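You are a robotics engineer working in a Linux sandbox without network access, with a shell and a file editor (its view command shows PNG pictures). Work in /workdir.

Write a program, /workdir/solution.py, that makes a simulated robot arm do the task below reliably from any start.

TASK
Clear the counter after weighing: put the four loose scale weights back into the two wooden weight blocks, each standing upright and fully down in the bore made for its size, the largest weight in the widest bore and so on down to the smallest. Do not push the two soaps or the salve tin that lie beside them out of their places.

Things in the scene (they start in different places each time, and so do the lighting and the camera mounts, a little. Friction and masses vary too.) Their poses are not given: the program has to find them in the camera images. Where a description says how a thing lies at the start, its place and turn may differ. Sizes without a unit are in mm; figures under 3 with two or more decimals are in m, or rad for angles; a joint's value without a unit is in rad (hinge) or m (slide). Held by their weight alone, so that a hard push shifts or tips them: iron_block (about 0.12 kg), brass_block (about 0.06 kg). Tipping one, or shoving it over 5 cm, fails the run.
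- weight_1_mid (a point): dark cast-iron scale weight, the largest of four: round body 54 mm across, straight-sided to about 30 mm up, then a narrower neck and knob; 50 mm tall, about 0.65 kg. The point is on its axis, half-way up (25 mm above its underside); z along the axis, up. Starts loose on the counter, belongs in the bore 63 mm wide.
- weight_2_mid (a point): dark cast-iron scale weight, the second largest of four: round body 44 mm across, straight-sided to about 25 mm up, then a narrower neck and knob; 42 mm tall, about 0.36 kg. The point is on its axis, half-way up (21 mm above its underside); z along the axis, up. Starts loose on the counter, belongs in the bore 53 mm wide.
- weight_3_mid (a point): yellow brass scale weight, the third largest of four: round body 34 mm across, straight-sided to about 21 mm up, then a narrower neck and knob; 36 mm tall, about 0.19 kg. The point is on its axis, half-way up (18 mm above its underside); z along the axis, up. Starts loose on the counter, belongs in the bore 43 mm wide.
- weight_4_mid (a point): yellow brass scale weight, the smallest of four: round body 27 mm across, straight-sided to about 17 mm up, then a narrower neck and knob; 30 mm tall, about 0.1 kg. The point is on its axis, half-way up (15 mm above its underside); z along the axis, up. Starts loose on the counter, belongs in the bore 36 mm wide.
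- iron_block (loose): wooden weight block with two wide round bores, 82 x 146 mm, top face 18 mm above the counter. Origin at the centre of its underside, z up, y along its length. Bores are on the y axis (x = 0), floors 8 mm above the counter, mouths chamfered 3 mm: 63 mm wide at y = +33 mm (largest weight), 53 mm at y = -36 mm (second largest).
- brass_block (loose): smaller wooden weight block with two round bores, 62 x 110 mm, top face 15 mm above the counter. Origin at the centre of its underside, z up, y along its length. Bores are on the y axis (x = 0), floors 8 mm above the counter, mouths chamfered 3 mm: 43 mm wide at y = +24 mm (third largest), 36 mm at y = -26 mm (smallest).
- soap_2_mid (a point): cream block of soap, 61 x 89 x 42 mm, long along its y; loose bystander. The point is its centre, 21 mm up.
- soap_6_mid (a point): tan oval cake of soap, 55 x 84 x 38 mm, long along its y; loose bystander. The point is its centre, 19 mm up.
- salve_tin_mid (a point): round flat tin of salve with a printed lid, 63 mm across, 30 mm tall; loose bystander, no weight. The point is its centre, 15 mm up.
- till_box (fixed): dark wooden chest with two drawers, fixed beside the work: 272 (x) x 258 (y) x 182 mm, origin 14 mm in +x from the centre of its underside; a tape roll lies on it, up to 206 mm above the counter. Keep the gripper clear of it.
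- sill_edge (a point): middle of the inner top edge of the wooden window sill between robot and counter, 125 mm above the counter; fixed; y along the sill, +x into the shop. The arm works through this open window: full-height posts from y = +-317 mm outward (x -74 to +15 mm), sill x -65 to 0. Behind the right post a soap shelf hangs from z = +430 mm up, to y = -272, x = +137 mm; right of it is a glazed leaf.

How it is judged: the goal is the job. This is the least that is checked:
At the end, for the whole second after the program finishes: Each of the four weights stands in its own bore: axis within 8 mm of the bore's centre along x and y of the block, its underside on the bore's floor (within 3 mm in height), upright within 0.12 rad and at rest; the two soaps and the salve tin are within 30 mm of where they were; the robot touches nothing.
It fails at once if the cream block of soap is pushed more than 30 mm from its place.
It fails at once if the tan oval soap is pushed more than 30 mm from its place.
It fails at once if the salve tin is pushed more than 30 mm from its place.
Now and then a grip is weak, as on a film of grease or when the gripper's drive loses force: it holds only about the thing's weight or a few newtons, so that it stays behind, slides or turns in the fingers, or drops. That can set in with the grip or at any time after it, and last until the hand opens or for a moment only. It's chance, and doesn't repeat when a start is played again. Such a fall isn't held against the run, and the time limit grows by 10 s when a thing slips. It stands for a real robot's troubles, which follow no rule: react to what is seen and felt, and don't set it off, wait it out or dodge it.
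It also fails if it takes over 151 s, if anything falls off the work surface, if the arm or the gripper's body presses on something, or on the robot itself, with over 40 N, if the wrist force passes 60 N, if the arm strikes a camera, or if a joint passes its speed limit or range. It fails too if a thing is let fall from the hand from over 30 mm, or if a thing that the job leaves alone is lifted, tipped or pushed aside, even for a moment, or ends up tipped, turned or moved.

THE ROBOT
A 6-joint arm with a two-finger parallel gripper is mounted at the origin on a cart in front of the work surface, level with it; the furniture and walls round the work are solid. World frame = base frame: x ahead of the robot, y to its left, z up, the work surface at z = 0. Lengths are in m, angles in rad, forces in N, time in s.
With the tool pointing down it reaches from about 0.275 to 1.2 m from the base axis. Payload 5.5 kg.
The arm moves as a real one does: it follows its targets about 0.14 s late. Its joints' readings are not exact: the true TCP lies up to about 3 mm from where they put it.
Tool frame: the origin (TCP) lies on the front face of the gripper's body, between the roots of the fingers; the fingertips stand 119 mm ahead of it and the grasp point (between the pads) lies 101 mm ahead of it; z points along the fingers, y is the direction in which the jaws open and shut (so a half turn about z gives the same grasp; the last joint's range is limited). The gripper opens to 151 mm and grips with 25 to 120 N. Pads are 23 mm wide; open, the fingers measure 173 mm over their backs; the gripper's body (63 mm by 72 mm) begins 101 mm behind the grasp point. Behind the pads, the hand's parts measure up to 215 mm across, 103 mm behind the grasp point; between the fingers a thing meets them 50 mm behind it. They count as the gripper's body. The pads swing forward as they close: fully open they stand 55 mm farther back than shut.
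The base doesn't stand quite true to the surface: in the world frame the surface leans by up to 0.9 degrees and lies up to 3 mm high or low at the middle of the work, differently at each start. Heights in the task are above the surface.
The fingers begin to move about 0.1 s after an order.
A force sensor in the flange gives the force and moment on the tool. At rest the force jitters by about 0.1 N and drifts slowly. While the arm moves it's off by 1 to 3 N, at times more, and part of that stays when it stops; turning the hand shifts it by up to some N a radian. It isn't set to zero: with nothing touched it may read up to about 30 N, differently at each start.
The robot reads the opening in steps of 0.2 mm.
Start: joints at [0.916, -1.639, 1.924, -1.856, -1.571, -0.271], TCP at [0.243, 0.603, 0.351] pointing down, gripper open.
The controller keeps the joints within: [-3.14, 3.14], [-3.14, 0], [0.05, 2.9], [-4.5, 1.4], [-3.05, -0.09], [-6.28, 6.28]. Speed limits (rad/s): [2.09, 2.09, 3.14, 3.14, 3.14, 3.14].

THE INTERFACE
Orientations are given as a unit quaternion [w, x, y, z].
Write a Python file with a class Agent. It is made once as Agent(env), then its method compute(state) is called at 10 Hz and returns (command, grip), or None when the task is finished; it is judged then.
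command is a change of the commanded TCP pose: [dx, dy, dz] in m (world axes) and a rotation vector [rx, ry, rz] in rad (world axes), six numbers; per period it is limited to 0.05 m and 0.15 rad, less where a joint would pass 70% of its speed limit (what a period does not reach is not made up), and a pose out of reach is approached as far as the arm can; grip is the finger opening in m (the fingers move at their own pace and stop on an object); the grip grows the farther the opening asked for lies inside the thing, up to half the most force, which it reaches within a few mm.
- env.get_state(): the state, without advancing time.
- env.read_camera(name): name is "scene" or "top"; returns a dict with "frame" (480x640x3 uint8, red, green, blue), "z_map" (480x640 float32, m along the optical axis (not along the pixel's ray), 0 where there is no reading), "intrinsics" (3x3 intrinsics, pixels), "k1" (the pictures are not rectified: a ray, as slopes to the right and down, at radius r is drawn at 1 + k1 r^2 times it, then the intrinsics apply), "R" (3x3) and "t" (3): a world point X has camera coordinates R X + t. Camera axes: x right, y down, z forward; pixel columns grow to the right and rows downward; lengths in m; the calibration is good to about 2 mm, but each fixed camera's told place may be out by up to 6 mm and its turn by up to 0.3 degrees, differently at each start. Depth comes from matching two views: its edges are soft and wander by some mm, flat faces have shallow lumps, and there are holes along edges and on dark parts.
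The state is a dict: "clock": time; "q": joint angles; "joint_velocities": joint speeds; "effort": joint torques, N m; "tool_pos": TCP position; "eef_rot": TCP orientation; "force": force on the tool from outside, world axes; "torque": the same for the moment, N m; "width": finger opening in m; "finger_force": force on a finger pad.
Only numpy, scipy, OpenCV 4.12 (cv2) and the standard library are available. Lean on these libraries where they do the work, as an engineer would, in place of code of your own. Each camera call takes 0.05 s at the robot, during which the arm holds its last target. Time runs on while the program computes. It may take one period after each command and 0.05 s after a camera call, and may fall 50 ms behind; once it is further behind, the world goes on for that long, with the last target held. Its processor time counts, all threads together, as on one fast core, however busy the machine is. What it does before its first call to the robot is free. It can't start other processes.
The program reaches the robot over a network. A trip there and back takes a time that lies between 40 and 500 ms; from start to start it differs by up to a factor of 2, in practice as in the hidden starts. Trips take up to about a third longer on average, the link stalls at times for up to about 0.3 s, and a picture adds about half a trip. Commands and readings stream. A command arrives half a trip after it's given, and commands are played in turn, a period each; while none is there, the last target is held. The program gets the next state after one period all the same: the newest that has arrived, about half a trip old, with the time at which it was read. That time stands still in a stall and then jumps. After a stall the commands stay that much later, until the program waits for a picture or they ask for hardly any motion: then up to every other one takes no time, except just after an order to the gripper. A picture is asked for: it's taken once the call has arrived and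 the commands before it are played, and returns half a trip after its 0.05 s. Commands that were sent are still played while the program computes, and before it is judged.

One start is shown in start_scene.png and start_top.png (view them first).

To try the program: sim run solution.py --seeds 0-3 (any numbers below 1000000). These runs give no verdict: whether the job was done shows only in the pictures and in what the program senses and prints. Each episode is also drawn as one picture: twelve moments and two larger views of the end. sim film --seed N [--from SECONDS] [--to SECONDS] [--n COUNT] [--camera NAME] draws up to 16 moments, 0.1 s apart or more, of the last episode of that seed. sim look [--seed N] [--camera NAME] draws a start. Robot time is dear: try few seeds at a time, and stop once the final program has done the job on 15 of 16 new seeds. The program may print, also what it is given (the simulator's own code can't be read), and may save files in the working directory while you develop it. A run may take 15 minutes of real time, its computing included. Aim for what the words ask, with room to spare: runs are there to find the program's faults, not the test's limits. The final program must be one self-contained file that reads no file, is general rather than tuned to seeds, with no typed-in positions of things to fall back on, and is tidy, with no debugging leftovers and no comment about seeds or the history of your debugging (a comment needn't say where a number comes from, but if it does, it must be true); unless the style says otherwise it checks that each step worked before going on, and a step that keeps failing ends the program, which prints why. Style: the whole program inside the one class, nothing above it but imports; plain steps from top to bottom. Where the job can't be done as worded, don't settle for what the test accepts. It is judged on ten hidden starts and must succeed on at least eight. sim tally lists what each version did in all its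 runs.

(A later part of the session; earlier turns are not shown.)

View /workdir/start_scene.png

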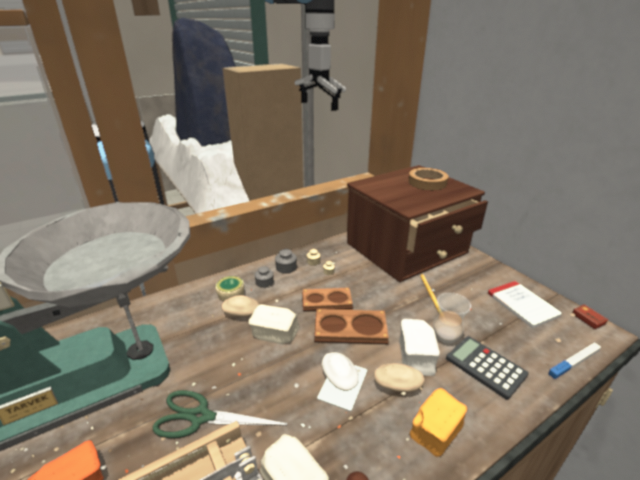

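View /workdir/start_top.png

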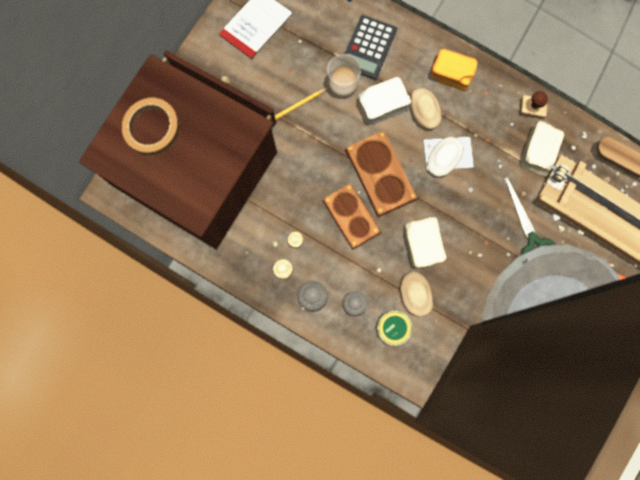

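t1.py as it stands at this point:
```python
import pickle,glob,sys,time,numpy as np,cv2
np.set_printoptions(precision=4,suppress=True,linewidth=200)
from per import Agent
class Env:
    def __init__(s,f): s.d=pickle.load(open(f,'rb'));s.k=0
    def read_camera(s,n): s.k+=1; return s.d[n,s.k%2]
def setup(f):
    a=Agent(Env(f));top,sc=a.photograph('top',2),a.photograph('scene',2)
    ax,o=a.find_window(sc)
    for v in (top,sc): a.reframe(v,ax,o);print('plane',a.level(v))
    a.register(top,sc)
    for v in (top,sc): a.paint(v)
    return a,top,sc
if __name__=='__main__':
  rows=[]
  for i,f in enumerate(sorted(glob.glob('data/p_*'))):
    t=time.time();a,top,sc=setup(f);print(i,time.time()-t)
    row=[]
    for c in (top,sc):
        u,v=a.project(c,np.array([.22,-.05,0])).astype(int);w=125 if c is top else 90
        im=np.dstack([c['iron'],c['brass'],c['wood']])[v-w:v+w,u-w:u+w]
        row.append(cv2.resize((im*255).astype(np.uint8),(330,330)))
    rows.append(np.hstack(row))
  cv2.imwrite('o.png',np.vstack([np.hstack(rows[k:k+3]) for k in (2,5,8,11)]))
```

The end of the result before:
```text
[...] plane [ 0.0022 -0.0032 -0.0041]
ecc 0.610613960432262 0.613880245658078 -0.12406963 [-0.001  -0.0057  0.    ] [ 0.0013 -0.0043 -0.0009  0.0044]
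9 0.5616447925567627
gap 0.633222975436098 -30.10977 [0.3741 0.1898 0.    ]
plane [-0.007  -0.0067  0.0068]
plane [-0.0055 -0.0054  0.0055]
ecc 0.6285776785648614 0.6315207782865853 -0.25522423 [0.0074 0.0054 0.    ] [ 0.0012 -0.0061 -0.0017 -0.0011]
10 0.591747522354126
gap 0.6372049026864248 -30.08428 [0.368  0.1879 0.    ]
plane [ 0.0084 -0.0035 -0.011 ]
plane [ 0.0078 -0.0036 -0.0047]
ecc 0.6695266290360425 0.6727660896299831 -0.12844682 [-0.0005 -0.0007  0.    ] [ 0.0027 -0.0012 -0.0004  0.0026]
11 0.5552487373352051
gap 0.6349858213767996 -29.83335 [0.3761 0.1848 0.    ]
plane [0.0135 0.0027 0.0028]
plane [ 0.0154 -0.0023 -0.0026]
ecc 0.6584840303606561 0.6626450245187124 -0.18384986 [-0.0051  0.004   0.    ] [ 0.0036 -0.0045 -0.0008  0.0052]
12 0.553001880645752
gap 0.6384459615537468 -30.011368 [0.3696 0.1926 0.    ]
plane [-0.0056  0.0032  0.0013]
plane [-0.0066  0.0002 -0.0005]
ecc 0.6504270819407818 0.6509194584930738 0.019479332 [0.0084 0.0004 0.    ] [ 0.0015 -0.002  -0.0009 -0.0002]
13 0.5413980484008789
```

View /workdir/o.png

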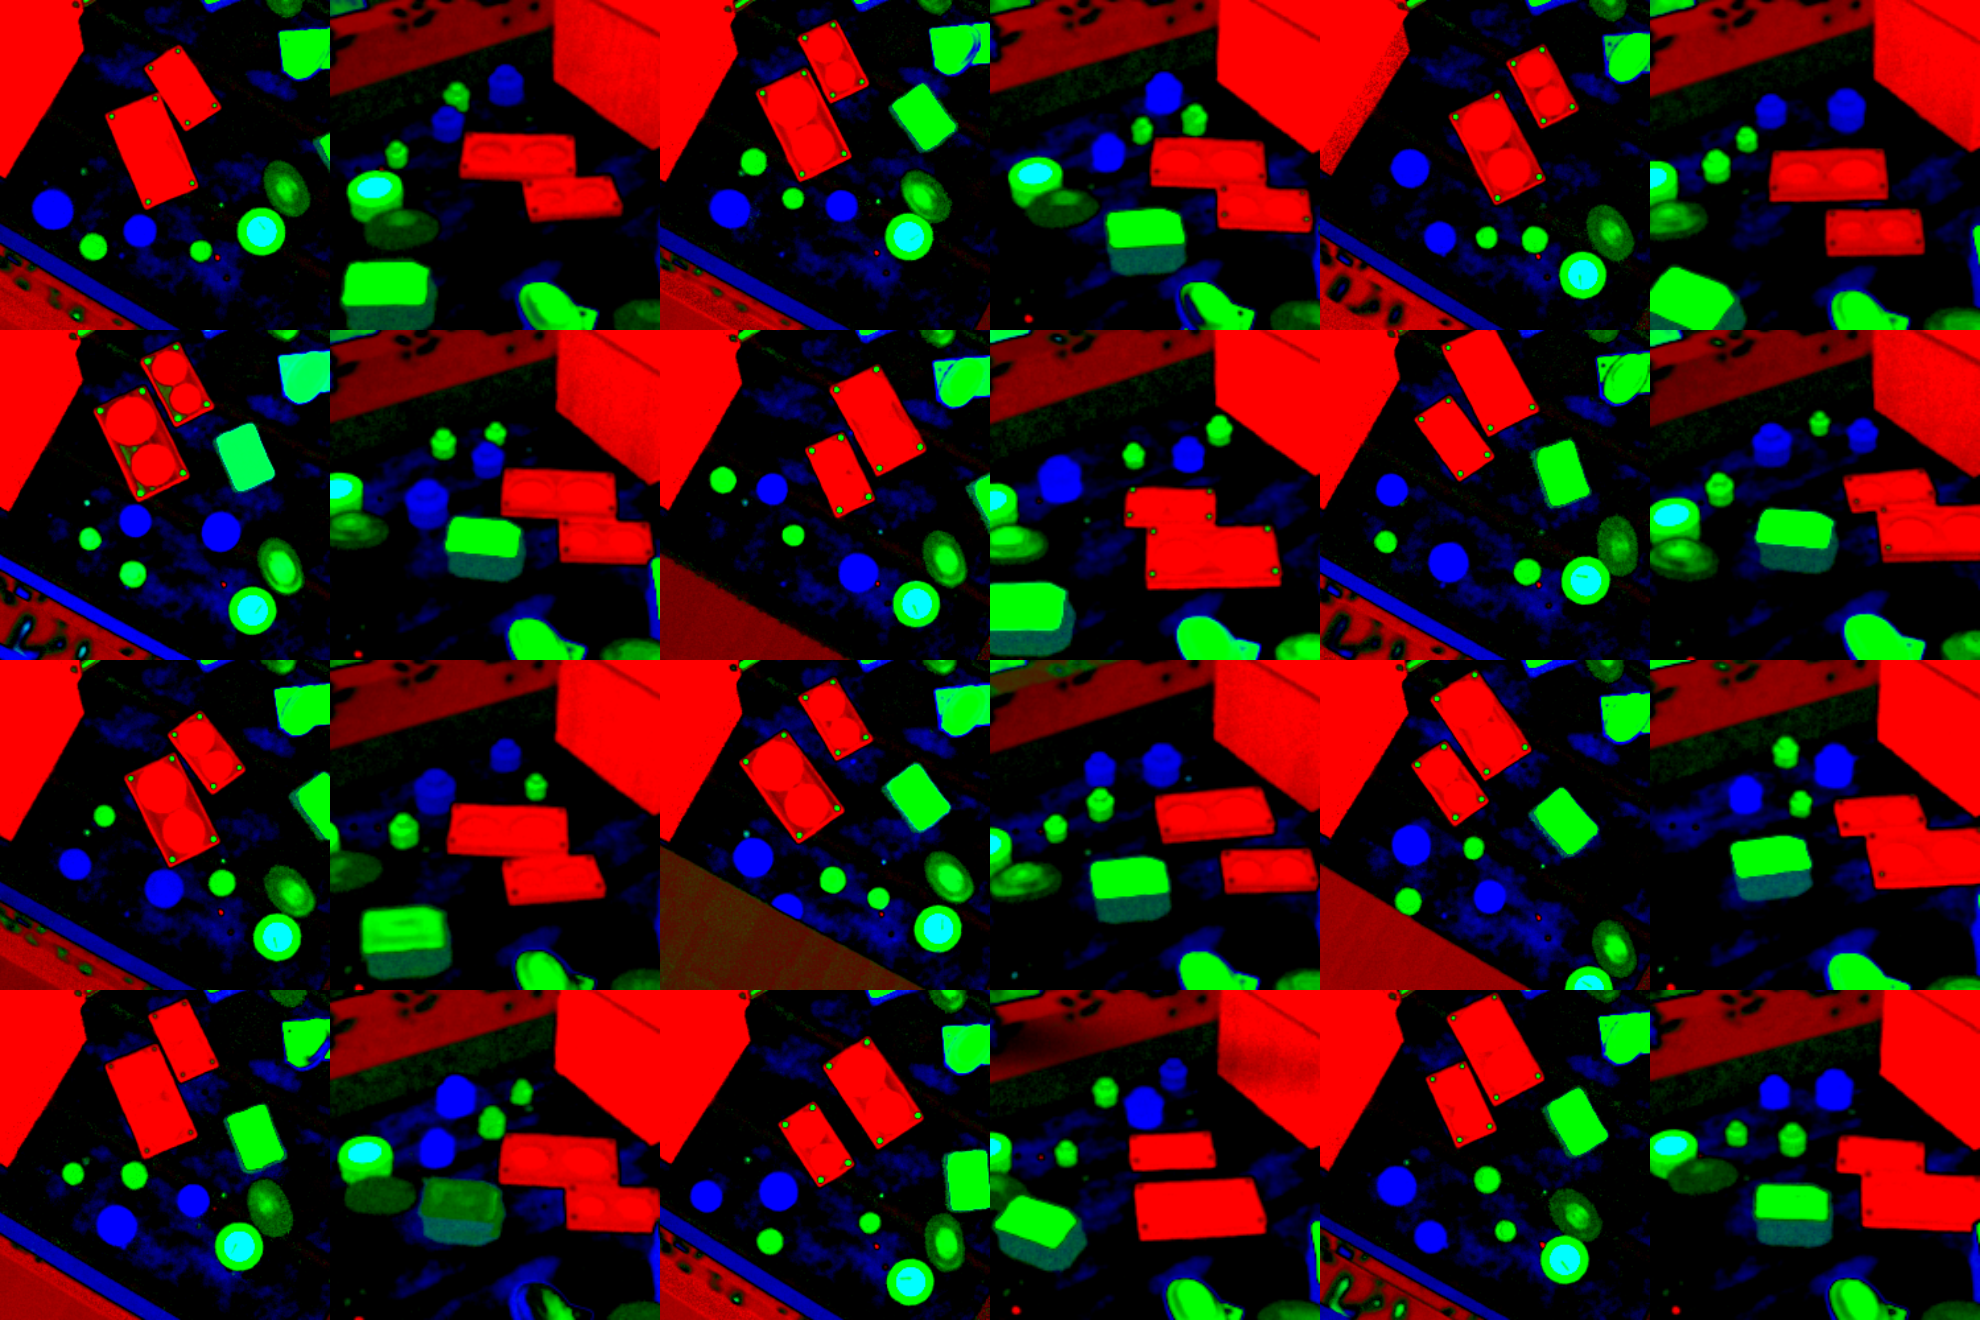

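```bash
cd /workdir; cat >> per.py <<'E'

    def outline(self, view, weight, centres, axes):
        """Directions square to the line of sight, and how far the weight's outline lies along each."""
        sight = centres + view["R"].T @ view["t"]
        sight /= np.linalg.norm(sight, axis=1, keepdims=True)
        across = np.cross(sight, view["R"][1])
        across /= np.linalg.norm(across, axis=1, keepdims=True)
        angles = np.arange(32) * np.pi / 16
        spokes = np.cos(angles)[:, None] * across[:, None] + np.sin(angles)[:, None] * np.cross(sight, across)[:, None]
        along = (spokes * axes[:, None]).sum(-1, keepdims=True)
        radius, height = weight["radius"], weight["height"]
        k = self.KNOB
        body = [(radius, 0), (radius, weight["side"]), (k[0] * radius, k[1] * height)]
        knob = [(k[2] * radius, 0), (k[2] * radius, k[3] * height), (k[4] * radius, height)]
        secants = 1 / np.maximum(np.cos(angles - angles[:, None]), 1e-3)
        reach = 0
        for r, z in (np.transpose(body), np.transpose(knob)):
            support = ((z - height / 2) * along + r * np.sqrt(np.maximum(1 - along ** 2, 0))).max(-1)
            reach = np.maximum(reach, (support[:, None] * secants).min(-1))
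        return spokes, reach

    def agreement(self, views, weight, centres, axes):
        """How well the pictures show the weight's metal just inside its outline and not just outside."""
        total, count = 0, 0.05
        for view, trust in zip(views, (1.0, 0.6)):
            spokes, reach = self.outline(view, weight, centres, axes)
            radii = reach[..., None] + np.array([-0.006, -0.0035, -0.0015, 0.0015, 0.0035, 0.006])
            pixels = self.project(view, centres[:, None, None] + radii[..., None] * spokes[:, :, None])
            contrast = self.sample(view[weight["metal"]], pixels) @ [1, 1, 1, -1, -1, -1] / 3
            seen = trust * self.sample(view["open"], pixels[:, :, 3])
            total, count = total + (contrast * seen).mean(1), count + seen.mean(1)
        return total / count

    def standing(self, weight, xy):
        return self.at_height(xy, weight['height']/2), np.broadcast_to([0, 0, 1.0], (len(xy), 3))

    def find_standing(self, views, weight):
        xy = self.grid(0.004).reshape(-1, 2)
        for view in views:
            pixels = self.project(view, self.standing(weight, xy)[0])
            xy = xy[(self.sample(view[weight["metal"]], pixels) > 0.4) | (self.sample(view["open"], pixels) < 0.5)]
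        scores = self.agreement(views, weight, *self.standing(weight, xy))
        found = []
        while len(xy) and len(found) < 3:
            best = xy[scores.argmax()]
            others = np.linalg.norm(xy - best, axis=1) > 0.02
            xy, scores = xy[others], scores[others]
            for step in (0.0012, 0.0003):
                near = best + step * np.mgrid[-3:4, -3:4].reshape(2, -1).T
                fits = self.agreement(views, weight, *self.standing(weight, near))
                best = near[fits.argmax()]
            found.append((fits.max(), best))
        return found

    def find_block(self, top, index):
        size, step = self.BLOCKS[index], 0.003
        grid = self.grid(step)
        pixels = self.project(top, self.at_height(grid, size[2]))
        low = self.sample(np.nan_to_num(top["points"][..., 2]), pixels) < 0.04
        wood = (self.sample(top["wood"], pixels) * low).astype(np.float32)
        light = self.sample(top["light"], pixels)
        face = wood * np.clip((light - np.median(light[wood > 0.5])) / 0.4 + 0.5, 0, 1)
        patch = step * np.moveaxis(np.mgrid[-30:31, -30:31], 0, -1)
        best = (-1, None)
        for angle in np.arange(0, 2 * np.pi, 0.1):
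            local = patch @ self.turn(angle)[:2, :2]
            beyond = (abs(local) - size[:2] / 2).max(-1)
            bores = np.any([np.linalg.norm(local - [0, w["bore"]], axis=-1) < w["radius"] + self.BORE_PLAY + 0.001
                            for w in self.WEIGHTS if w["block"] == index], 0)
            share = lambda mask: mask / mask.sum()
            score = (cv2.filter2D(face, -1, share((beyond < 0) & ~bores) - share(bores))
                     + cv2.filter2D(wood, -1, share(beyond < 0) - share((beyond > 0) & (beyond < 0.009))))
            if score.max() > best[0]:
                best = score.max(), np.append(grid.reshape(-1, 2)[score.argmax()], angle)
        return best

    def fit_block(self, top, index, pose):
        size = self.BLOCKS[index]
        normals = np.repeat([[1, 0], [-1, 0], [0, 1], [0, -1]], 16, 0)
        edge = (normals + normals[:, ::-1] * np.tile(np.linspace(-0.75, 0.75, 16), 4)[:, None]) * size[:2] / 2
        camera = -top["R"].T @ top["t"]
        free = 1 - np.maximum(top["iron"], top["brass"])

        def misfit(change):
            x, y, angle = pose + change * [0.001, 0.001, 0.02]
            turn = self.turn(angle)[:2, :2]
            points, outward = edge @ turn.T + [x, y], normals @ turn.T
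            z = np.where(((camera[:2] - points) * outward).sum(1) > 0, 0, size[2])
            across = points + np.array([-0.003, -0.0015, 0.0015, 0.003])[:, None, None] * outward
            return -np.mean([1, 1, -1, -1] @ self.sample(top["wood"], self.project(top, self.at_height(across, z)))) / 2

        fit = optimize.minimize(misfit, np.zeros(3), method="Nelder-Mead",
                                options=dict(initial_simplex=3 * np.eye(4, 3) - 0.75, xatol=0.1, fatol=0.001))
        return -fit.fun, pose + fit.x * [0.001, 0.001, 0.02]
E
cat > t2.py <<'E'
from t1 import *
import io,contextlib
rows=[];S=[]
for i,f in enumerate(sorted(glob.glob('data/p_*'))):
    with contextlib.redirect_stdout(io.StringIO()): a,top,sc=setup(f)
    ims=[cv2.resize(v['rgb'][...,::-1].astype(np.uint8),None,fx=4,fy=4,interpolation=cv2.INTER_CUBIC) for v in (top,sc)]
    def draw(P):
        for im,v in zip(ims,(top,sc)):
            for p in a.project(v,P(v) if callable(P) else P): cv2.circle(im,tuple(np.round(p*4+1.5).astype(int)),1,(0,255,0),-1)
    t=time.time();print(i)
    for w in a.WEIGHTS:
        r=a.find_standing((top,sc),w);c,ax=a.standing(w,r[0][1][None]);S.append((a,top,sc,w,c,ax))
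        z={**top,'open':top['open']*0};z2={**sc,'open':sc['open']*0}
        near=r[0][1]+.0003*np.mgrid[-12:13,-12:13].reshape(2,-1).T
        p1,p2=[near[a.agreement(vs,w,*a.standing(w,near)).argmax()] for vs in ((top,z2),(z,sc))]
        print('  ',np.array([x[0] for x in r]),r[0][1],'scene-top',(p2-p1)*1000)
        def o(v): s,re=a.outline(v,w,c,ax);return (c+s[0]*re[0][:,None])
        draw(o)
    for b in (0,1):
        t1=time.time();s,p=a.find_block(top,b);s2,p2=a.fit_block(top,b,p);print('  B',round(s,2),round(s2,2),p2,p2-p,round(time.time()-t1,2))
        for w in a.WEIGHTS[2*b:2*b+2]:
            an=np.arange(24)*np.pi/12
            draw(a.at_height(p2[:2]+a.turn(p2[2])[:2,1]*w['bore']+np.c_[np.cos(an),np.sin(an)]*(w['radius']+.0075),a.BLOCKS[b][2]))
    row=[]
    for c,im in zip((top,sc),ims):
        u,v=(4*a.project(c,np.array([.22,-.05,0]))).astype(int);w=440 if c is top else 320
        row.append(cv2.resize(im[v-w:v+w,u-w:u+w],(500,500),interpolation=cv2.INTER_AREA))
    rows.append(np.hstack(row))
cv2.imwrite('o.png',np.vstack([np.hstack(rows[k:k+2]) for k in (2,8,10)]))
from scipy import optimize
def f(k):
    Agent.KNOB=k; return -np.mean([a.agreement((t,s),w,c,ax)[0] for a,t,s,w,c,ax in S])
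print(f(Agent.KNOB));r=optimize.minimize(f,Agent.KNOB,method='Nelder-Mead',options=dict(maxfev=200));print(r.x,r.fun)
E
OMP_NUM_THREADS=1 python3 t2.py
```

View /workdir/o.png

```text
0
   [0.7263 0.3595 0.282 ] [0.08   0.0469] scene-top [-1.2 -1.2]
   [0.7199 0.6062 0.4223] [ 0.14   -0.0275] scene-top [-3.3  0. ]
   [0.7549 0.486  0.3982] [ 0.1126 -0.0937] scene-top [-2.4 -0.3]
   [0.7205 0.4937 0.463 ] [ 0.0692 -0.0426] scene-top [-3.9  0.6]
  B 1.49 0.76 [ 0.34   -0.0658  5.7789] [ 0.002   0.0002 -0.0211] 0.37
  B 1.39 0.81 [ 0.2385 -0.0683  5.6792] [-0.0005  0.0007 -0.0208] 0.37
1
   [0.7419 0.3342 0.3248] [0.0806 0.0201] scene-top [ 1.5 -1.8]
   [0.7517 0.6413 0.4238] [0.1557 0.0632] scene-top [-1.8 -1.2]
   [0.7749 0.5034 0.3525] [ 0.2102 -0.1423] scene-top [-1.2 -1.2]
   [0.7514 0.5013 0.457 ] [ 0.1252 -0.106 ] scene-top [-1.5 -1.2]
  B 1.66 0.85 [ 0.3229 -0.0476  5.8726] [-0.0001  0.0004 -0.0274] 0.36
  B 1.61 0.87 [0.2394 0.0058 5.7398] [ 0.0004 -0.0002  0.0398] 0.34
2
   [0.7047 0.3282 0.2771] [0.0874 0.0531] scene-top [-1.2 -0.6]
   [0.6803 0.5861 0.3887] [ 0.1231 -0.0654] scene-top [-2.1 -0.3]
   [0.6604 0.4433 0.3622] [ 0.0717 -0.0211] scene-top [-3.9  1.5]
   [0.74   0.4806 0.4438] [ 0.1415 -0.1512] scene-top [-3.   0.3]
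  B 1.53 0.79 [ 0.228  -0.0219  5.6431] [ 0.001  -0.0009 -0.0569] 0.26
  B 1.48 0.74 [ 0.3282 -0.0142  5.8164] [0.0022 0.0008 0.0164] 0.26
3
   [0.7316 0.3312 0.3337] [0.1    0.0386] scene-top [ 1.2 -1.5]
   [0.7166 0.6231 0.4133] [ 0.1794 -0.0974] scene-top [ 0.  -0.6]
   [0.7383 0.5022 0.3549] [0.1751 0.042 ] scene-top [-1.2 -1.5]
   [0.7558 0.544  0.5102] [ 0.1563 -0.0318] scene-top [-0.9  0. ]
  B 1.38 0.82 [0.2566 0.007  5.671 ] [-0.0004 -0.002  -0.029 ] 0.32
  B 1.34 0.81 [0.3606 0.0147 5.6611] [ 0.0016 -0.0003 -0.0389] 0.32
4
   [0.6544 0.3336 0.2721] [0.1591 0.038 ] scene-top [-3.6  0.6]
   [0.6959 0.6015 0.4494] [ 0.0982 -0.0485] scene-top [-1.8  0. ]
   [0.7743 0.5071 0.4228] [ 0.1646 -0.1629] scene-top [-3.6  0.3]
   [0.7573 0.4659 0.4645] [ 0.1323 -0.1042] scene-top [-2.4 -0.3]
  B 1.35 0.68 [ 0.2498 -0.0497  5.7369] [0.0018 0.0013 0.0369] 0.38
  B 1.28 0.68 [ 0.3607 -0.0591  5.7183] [0.0017 0.0009 0.0183] 0.36
5
   [0.6588 0.3409 0.2831] [ 0.2108 -0.1408] scene-top [-3.9 -0.3]
   [0.6927 0.5979 0.3939] [ 0.1674 -0.03  ] scene-top [-3.9  0.3]
   [0.7415 0.5349 0.4038] [ 0.1015 -0.0632] scene-top [-4.2 -0.3]
   [0.7223 0.4699 0.4469] [0.1151 0.0125] scene-top [-4.2  1.5]
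  B 0.9 0.68 [0.2674 0.0161 5.6662] [ 0.0014  0.0011 -0.0338] 0.32
  B 0.99 0.65 [0.3668 0.0141 5.697 ] [ 0.0018  0.0021 -0.003 ] 0.33
6
   [0.6654 0.3569 0.2866] [ 0.1446 -0.1423] scene-top [-3.6 -0.6]
   [0.7201 0.6037 0.3647] [0.1892 0.0211] scene-top [-2.7  0.3]
   [0.779  0.5455 0.3784] [0.1668 0.0891] scene-top [-4.2  0.9]
   [0.7625 0.4781 0.465 ] [ 0.1471 -0.0371] scene-top [-4.2  0.3]
  B 1.4 0.67 [ 0.353  -0.0609  5.7069] [ 0.     -0.0009  0.0069] 0.31
  B 1.24 0.74 [ 0.2562 -0.0514  5.6524] [ 0.0022 -0.0004 -0.0476] 0.27
7
   [0.6892 0.357  0.2814] [ 0.1129 -0.0494] scene-top [-3.3  1.2]
   [0.7026 0.589  0.3676] [0.1622 0.0682] scene-top [-3.3  0.6]
   [0.7553 0.497  0.4063] [ 0.1542 -0.15  ] scene-top [-4.2 -0.3]
   [0.7293 0.4903 0.4412] [0.0957 0.0398] scene-top [-3.6  1.5]
  B 1.51 0.69 [0.3682 0.0277 5.7008] [0.0002 0.0007 0.0008] 0.29
  B 1.19 0.77 [0.2692 0.029  5.8488] [ 0.0002 -0.001   0.0488] 0.28
8
   [0.5725 0.3323 0.2756] [ 0.1385 -0.0915] scene-top [-3.9 -0.6]
   [0.6485 0.5861 0.3355] [0.108  0.0358] scene-top [-2.7  0. ]
   [0.7437 0.481  0.37  ] [ 0.1849 -0.1595] scene-top [-2.7 -1.2]
   [0.7308 0.4795 0.428 ] [0.1889 0.0328] scene-top [-3.3 -0.6]
  B 1.38 0.78 [ 0.2433 -0.0469  5.675 ] [ 0.0013  0.0011 -0.025 ] 0.27
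  B 1.33 0.79 [ 0.3416 -0.0504  5.8484] [0.0006 0.0006 0.0484] 0.29
9
   [0.6927 0.3537 0.3541] [0.1289 0.0174] scene-top [-1.2 -0.3]
   [0.6511 0.608  0.3697] [ 0.0877 -0.0589] scene-top [-0.6 -0.3]
   [0.8026 0.5291 0.4132] [ 0.1554 -0.0955] scene-top [-1.8 -0.3]
   [0.7936 0.4897 0.4664] [ 0.1634 -0.1642] scene-top [-1.8 -0.3]
  B 1.11 0.75 [0.2451 0.0202 5.8377] [ 0.0001 -0.0008  0.0377] 0.26
  B 1.2 0.71 [0.3637 0.0132 5.7401] [0.0017 0.0012 0.0401] 0.28
10
   [0.6914 0.3481 0.2808] [0.1409 0.0251] scene-top [-3.3  0.6]
   [0.6415 0.5927 0.3677] [ 0.1354 -0.106 ] scene-top [-3.   0.3]
   [0.7218 0.4924 0.3737] [ 0.0717 -0.0118] scene-top [-4.5  0. ]
   [0.7706 0.4978 0.4751] [ 0.1828 -0.0515] scene-top [-2.7 -0.3]
  B 1.41 0.66 [0.3433 0.0326 5.8376] [ 0.0023 -0.0004  0.0376] 0.34
  B 1.19 0.76 [0.2461 0.0265 5.8663] [ 0.0011 -0.0005 -0.0337] 0.33
11
   [0.7207 0.3469 0.3265] [ 0.1006 -0.0423] scene-top [0.3 0.6]
   [0.7329 0.632  0.356 ] [ 0.184  -0.1149] scene-top [-1.8  0.3]
   [0.7575 0.4945 0.3144] [ 0.1732 -0.0266] scene-top [-1.2 -0.3]
   [0.7408 0.5059 0.4323] [0.1314 0.0478] scene-top [-0.9  0. ]
  B 1.57 0.79 [0.276  0.0082 5.6517] [ 0.001  -0.0008 -0.0483] 0.33
  B 1.49 0.72 [0.376  0.0135 5.6823] [-0.001  -0.0015 -0.0177] 0.34
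12
   [0.7105 0.359  0.2822] [ 0.1397 -0.0199] scene-top [-3.3 -0.9]
   [0.6663 0.5771 0.4269] [0.0812 0.0635] scene-top [ 0.3 -2.4]
   [0.7374 0.4586 0.3719] [ 0.0738 -0.0466] scene-top [-3.9  0.3]
   [0.7767 0.4849 0.4592] [ 0.1692 -0.1522] scene-top [-2.1 -0.6]
  B 1.37 0.73 [ 0.3333 -0.0594  5.8414] [0.0013 0.0006 0.0414] 0.34
  B 1.28 0.8 [ 0.226  -0.0298  5.8353] [0.002  0.0002 0.0353] 0.33
13
   [0.7163 0.3334 0.3057] [0.1203 0.0377] scene-top [-2.7  0. ]
   [0.7471 0.6279 0.3954] [ 0.0818 -0.038 ] scene-top [-2.4 -0.3]
   [0.7249 0.4432 0.3894] [ 0.1892 -0.0681] scene-top [-3.3  0.3]
   [0.7401 0.4813 0.4378] [ 0.1391 -0.1245] scene-top [-2.4  0. ]
  B 1.45 0.71 [0.3604 0.0128 5.7025] [0.0014 0.0008 0.0025] 0.34
  B 1.14 0.81 [0.2665 0.0163 5.6433] [ 0.0005  0.0013 -0.0567] 0.33
-0.7214631748822926
[0.6692 0.7738 0.5746 0.8963 0.291 ] -0.7240443768371918
```

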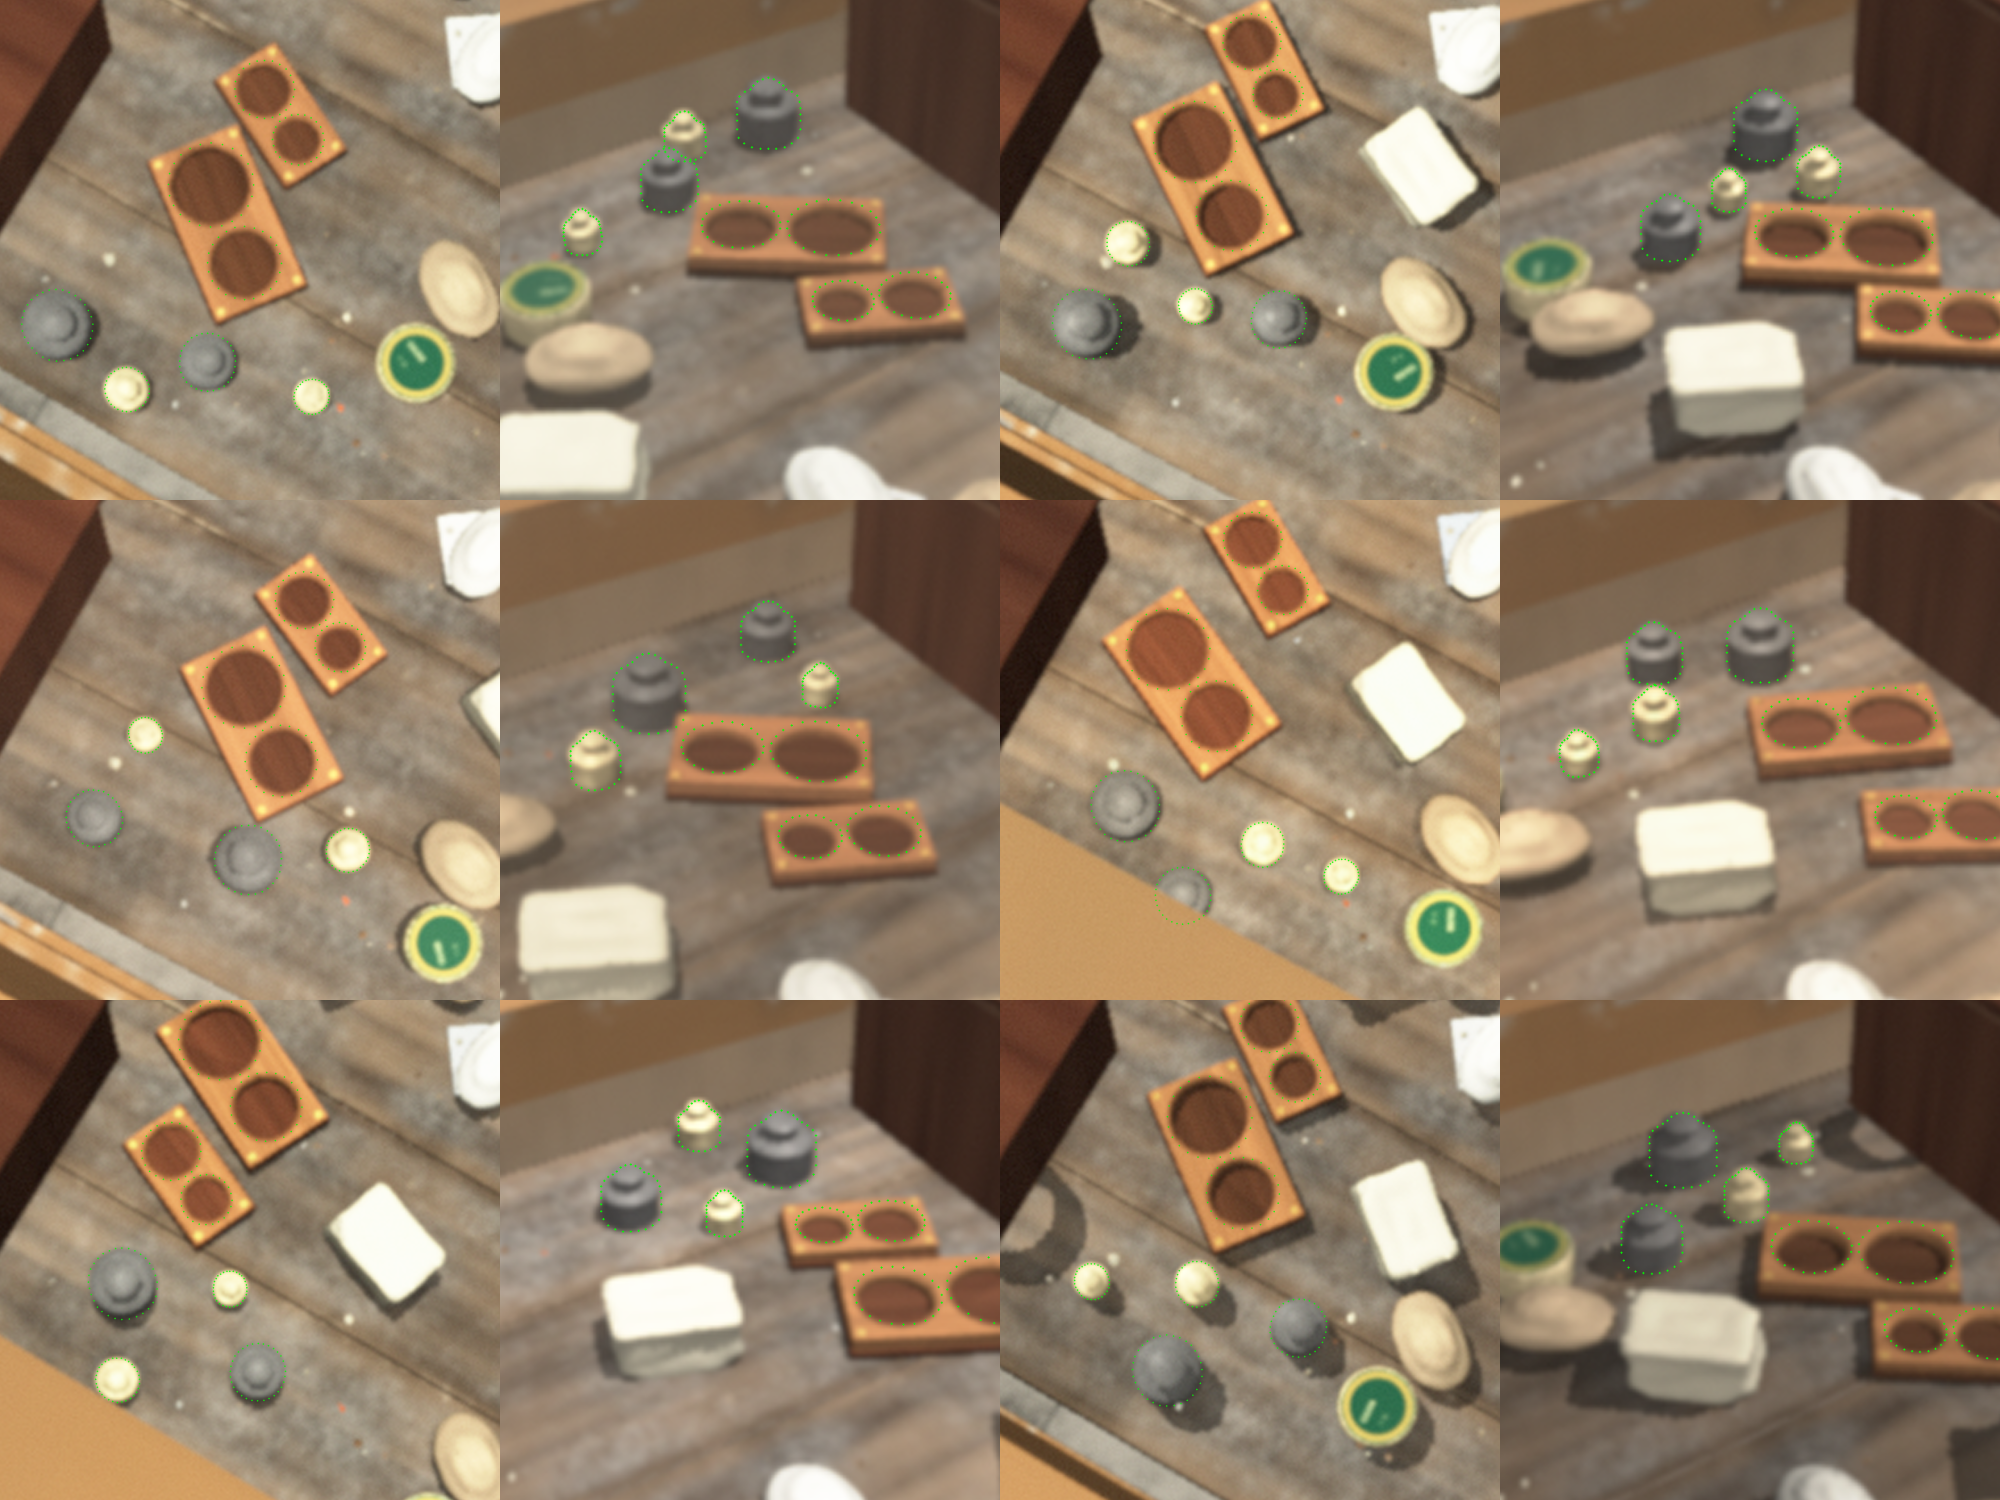

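```bash
cd /workdir; cat > t3.py <<'E'
from t1 import *
import io,contextlib
rows=[]
for i,f in enumerate(sorted(glob.glob('data/p_*'))):
    with contextlib.redirect_stdout(io.StringIO()): a,top,sc=setup(f)
    o=[]
    for b in (0,1):
        s,p=a.find_block(top,b);s2,p2=a.fit_block(top,b,p);s3,p3=a.fit_block(sc,b,p2);o.append((p3-p2)*1000)
    print(i,*o)
    if i in (3,6,10):
        g=a.at_height(a.grid(.001),0.)
        ims=[]
        for v in (top,sc):
            t=a.sample(np.log(v['rgb'][...,1]+8),a.project(v,g)); ims.append(np.clip((cv2.GaussianBlur(t,(0,0),1)-cv2.GaussianBlur(t,(0,0),12))*700+128,0,255).astype(np.uint8))
        rows.append(np.hstack([np.dstack([ims[0]]*3),np.dstack([ims[1]]*3),np.dstack([ims[0],ims[0],ims[1]])]))
cv2.imwrite('o.png',np.vstack(rows))
E
OMP_NUM_THREADS=1 python3 t3.py
```

View /workdir/o.png

```text
0 [-1.2005 -0.6142 -3.7625] [  4.1557  -2.9962 -10.7234]
1 [-0.6068 -1.3824  1.3027] [-1.3172 -1.1304  5.7259]
2 [ 2.7822 -2.5588  9.7293] [ -0.968   -0.2889 -88.9228]
3 [  1.8698  -2.1879 -32.0139] [  0.3553  -2.1799 -27.7202]
4 [-2.0025  0.6984 -8.6676] [  1.5263  -1.6604 -21.2166]
5 [ -1.8066  -0.4552 -34.9313] [ -2.8768   1.3446 -24.27  ]
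6 [-2.0534  1.1566  3.2776] [  3.2612  -3.1049 -17.5881]
7 [ -2.1304   0.5725 -23.7129] [  1.3838  -0.6415 -80.5341]
8 [ -0.5272  -0.5035 -16.8256] [ -2.0358   0.2749 -22.7164]
9 [ -0.5842  -0.2593 -12.709 ] [-0.9878  0.316  11.2941]
10 [-1.6892  0.4174 -1.2753] [   1.4345   -1.9731 -100.2486]
11 [  0.5622  -1.9006 -34.7249] [-0.63   -0.4773 -4.7614]
12 [-1.8663 -0.3671 -3.8967] [ -2.2701  -0.1226 -41.3925]
13 [-1.9717  0.1121 -7.7768] [  0.4831  -1.3235 -26.2875]
```

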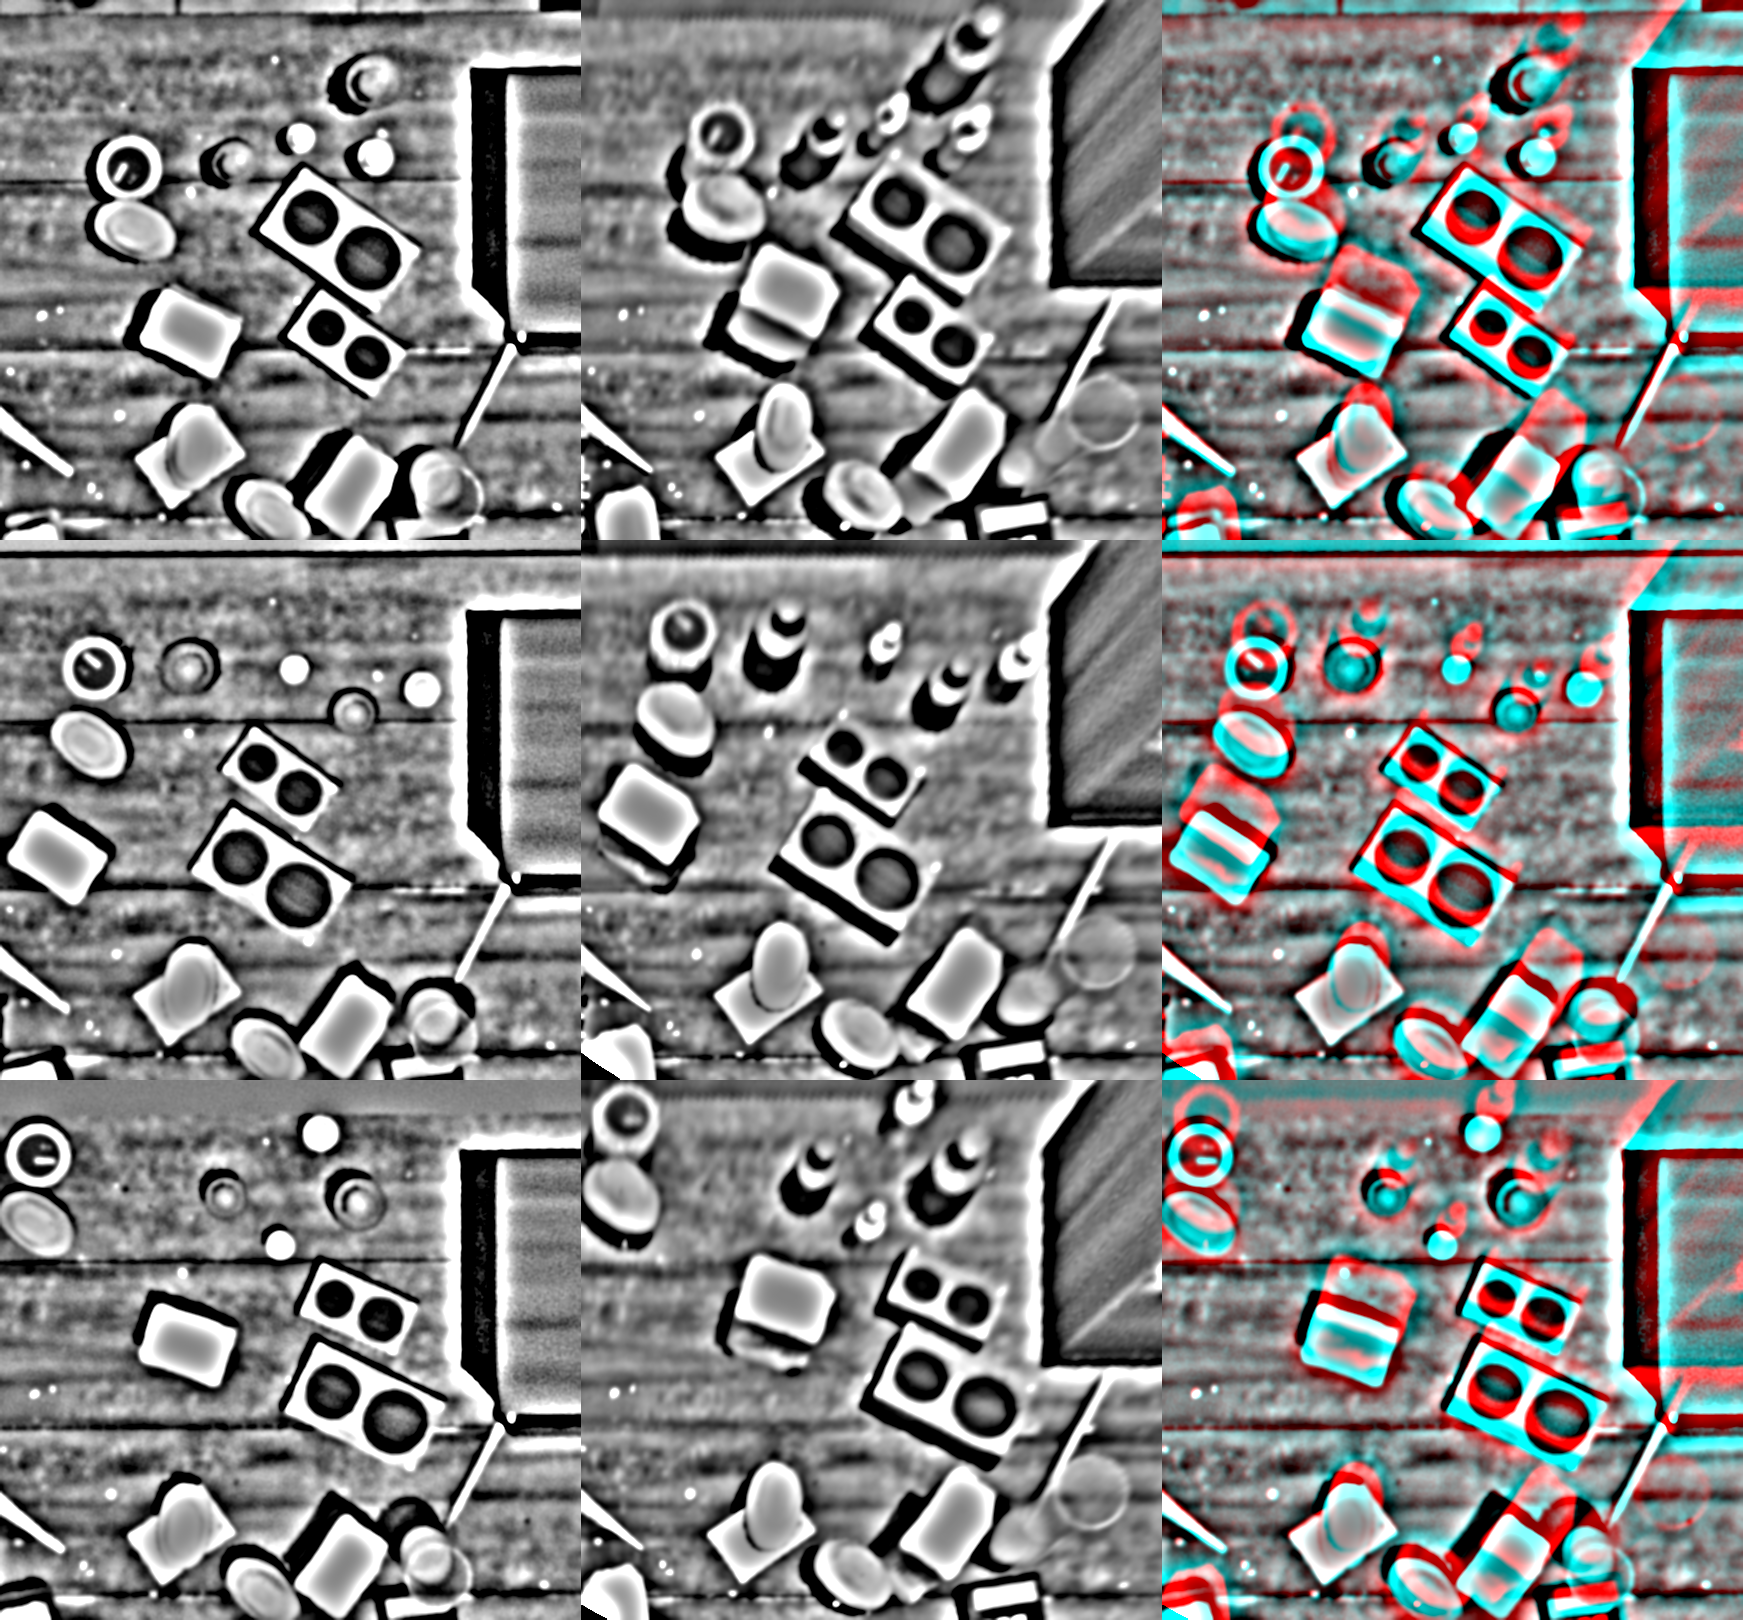

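```bash
cd /workdir; cat > t4.py <<'E'
from t1 import *
import io,contextlib
Agent.KNOB=[.68,.76,.56,.89,.3]
D=[]
for i,f in enumerate(sorted(glob.glob('data/p_*'))):
    with contextlib.redirect_stdout(io.StringIO()): a,top,sc=setup(f)
    lin=[]
    for v in (top,sc):
        m=a.in_zone(v['points'])&(abs(v['points'][...,2])<.004)
        r,g,b=np.moveaxis(v['rgb']/np.median(v['rgb'][m],0),-1,0)
        lin.append({**v,'iron':(b-r)*4,'brass':(2*g-r-b)*3+(g*.3 if v is top else 0),'wood':(r-g)*2})
    row=[]
    for w in a.WEIGHTS:
        p=a.find_standing((top,sc),w)[0][1]
        near=p+.0003*np.mgrid[-14:15,-14:15].reshape(2,-1).T
        o=[]
        for T,S in ((top,sc),lin):
            z={**T,'open':T['open']*0};z2={**S,'open':S['open']*0}
            o+=[near[a.agreement(vs,w,*a.standing(w,near)).argmax()] for vs in ((T,z2),(z,S))]
        row.append((np.array(o[1:])-o[0]).ravel()*1000)
    for b in (0,1):
        s,p=a.find_block(top,b);s2,p2=a.fit_block(top,b,p);s3,p3=a.fit_block(lin[0],b,p2);row.append(np.r_[(p3-p2)*1000,0,0,0])
    D.append(row)
D=np.array(D);print('scene, toplin, scenelin');print(D.mean(0).round(2));print(D.std(0).round(2))
E
OMP_NUM_THREADS=1 python3 t4.py
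```

```text
scene, toplin, scenelin
[[-1.52 -0.69  0.49  0.36 -2.44 -0.17]
 [-1.59 -0.54  0.47  0.47 -2.16  0.  ]
 [-2.72 -0.28  0.15  0.15 -2.74 -0.19]
 [-2.38 -0.09  0.24  0.24 -2.38 -0.13]
 [ 0.21  0.13  0.7   0.    0.    0.  ]
 [ 0.27  0.1  -2.09  0.    0.    0.  ]]
[[1.98 0.87 0.6  0.4  2.29 1.47]
 [1.35 0.8  0.62 0.27 1.38 0.75]
 [1.39 0.88 0.45 0.55 1.38 0.94]
 [1.3  0.81 0.36 0.52 1.07 0.74]
 [0.23 0.32 3.31 0.   0.   0.  ]
 [0.19 0.19 4.44 0.   0.   0.  ]]
```

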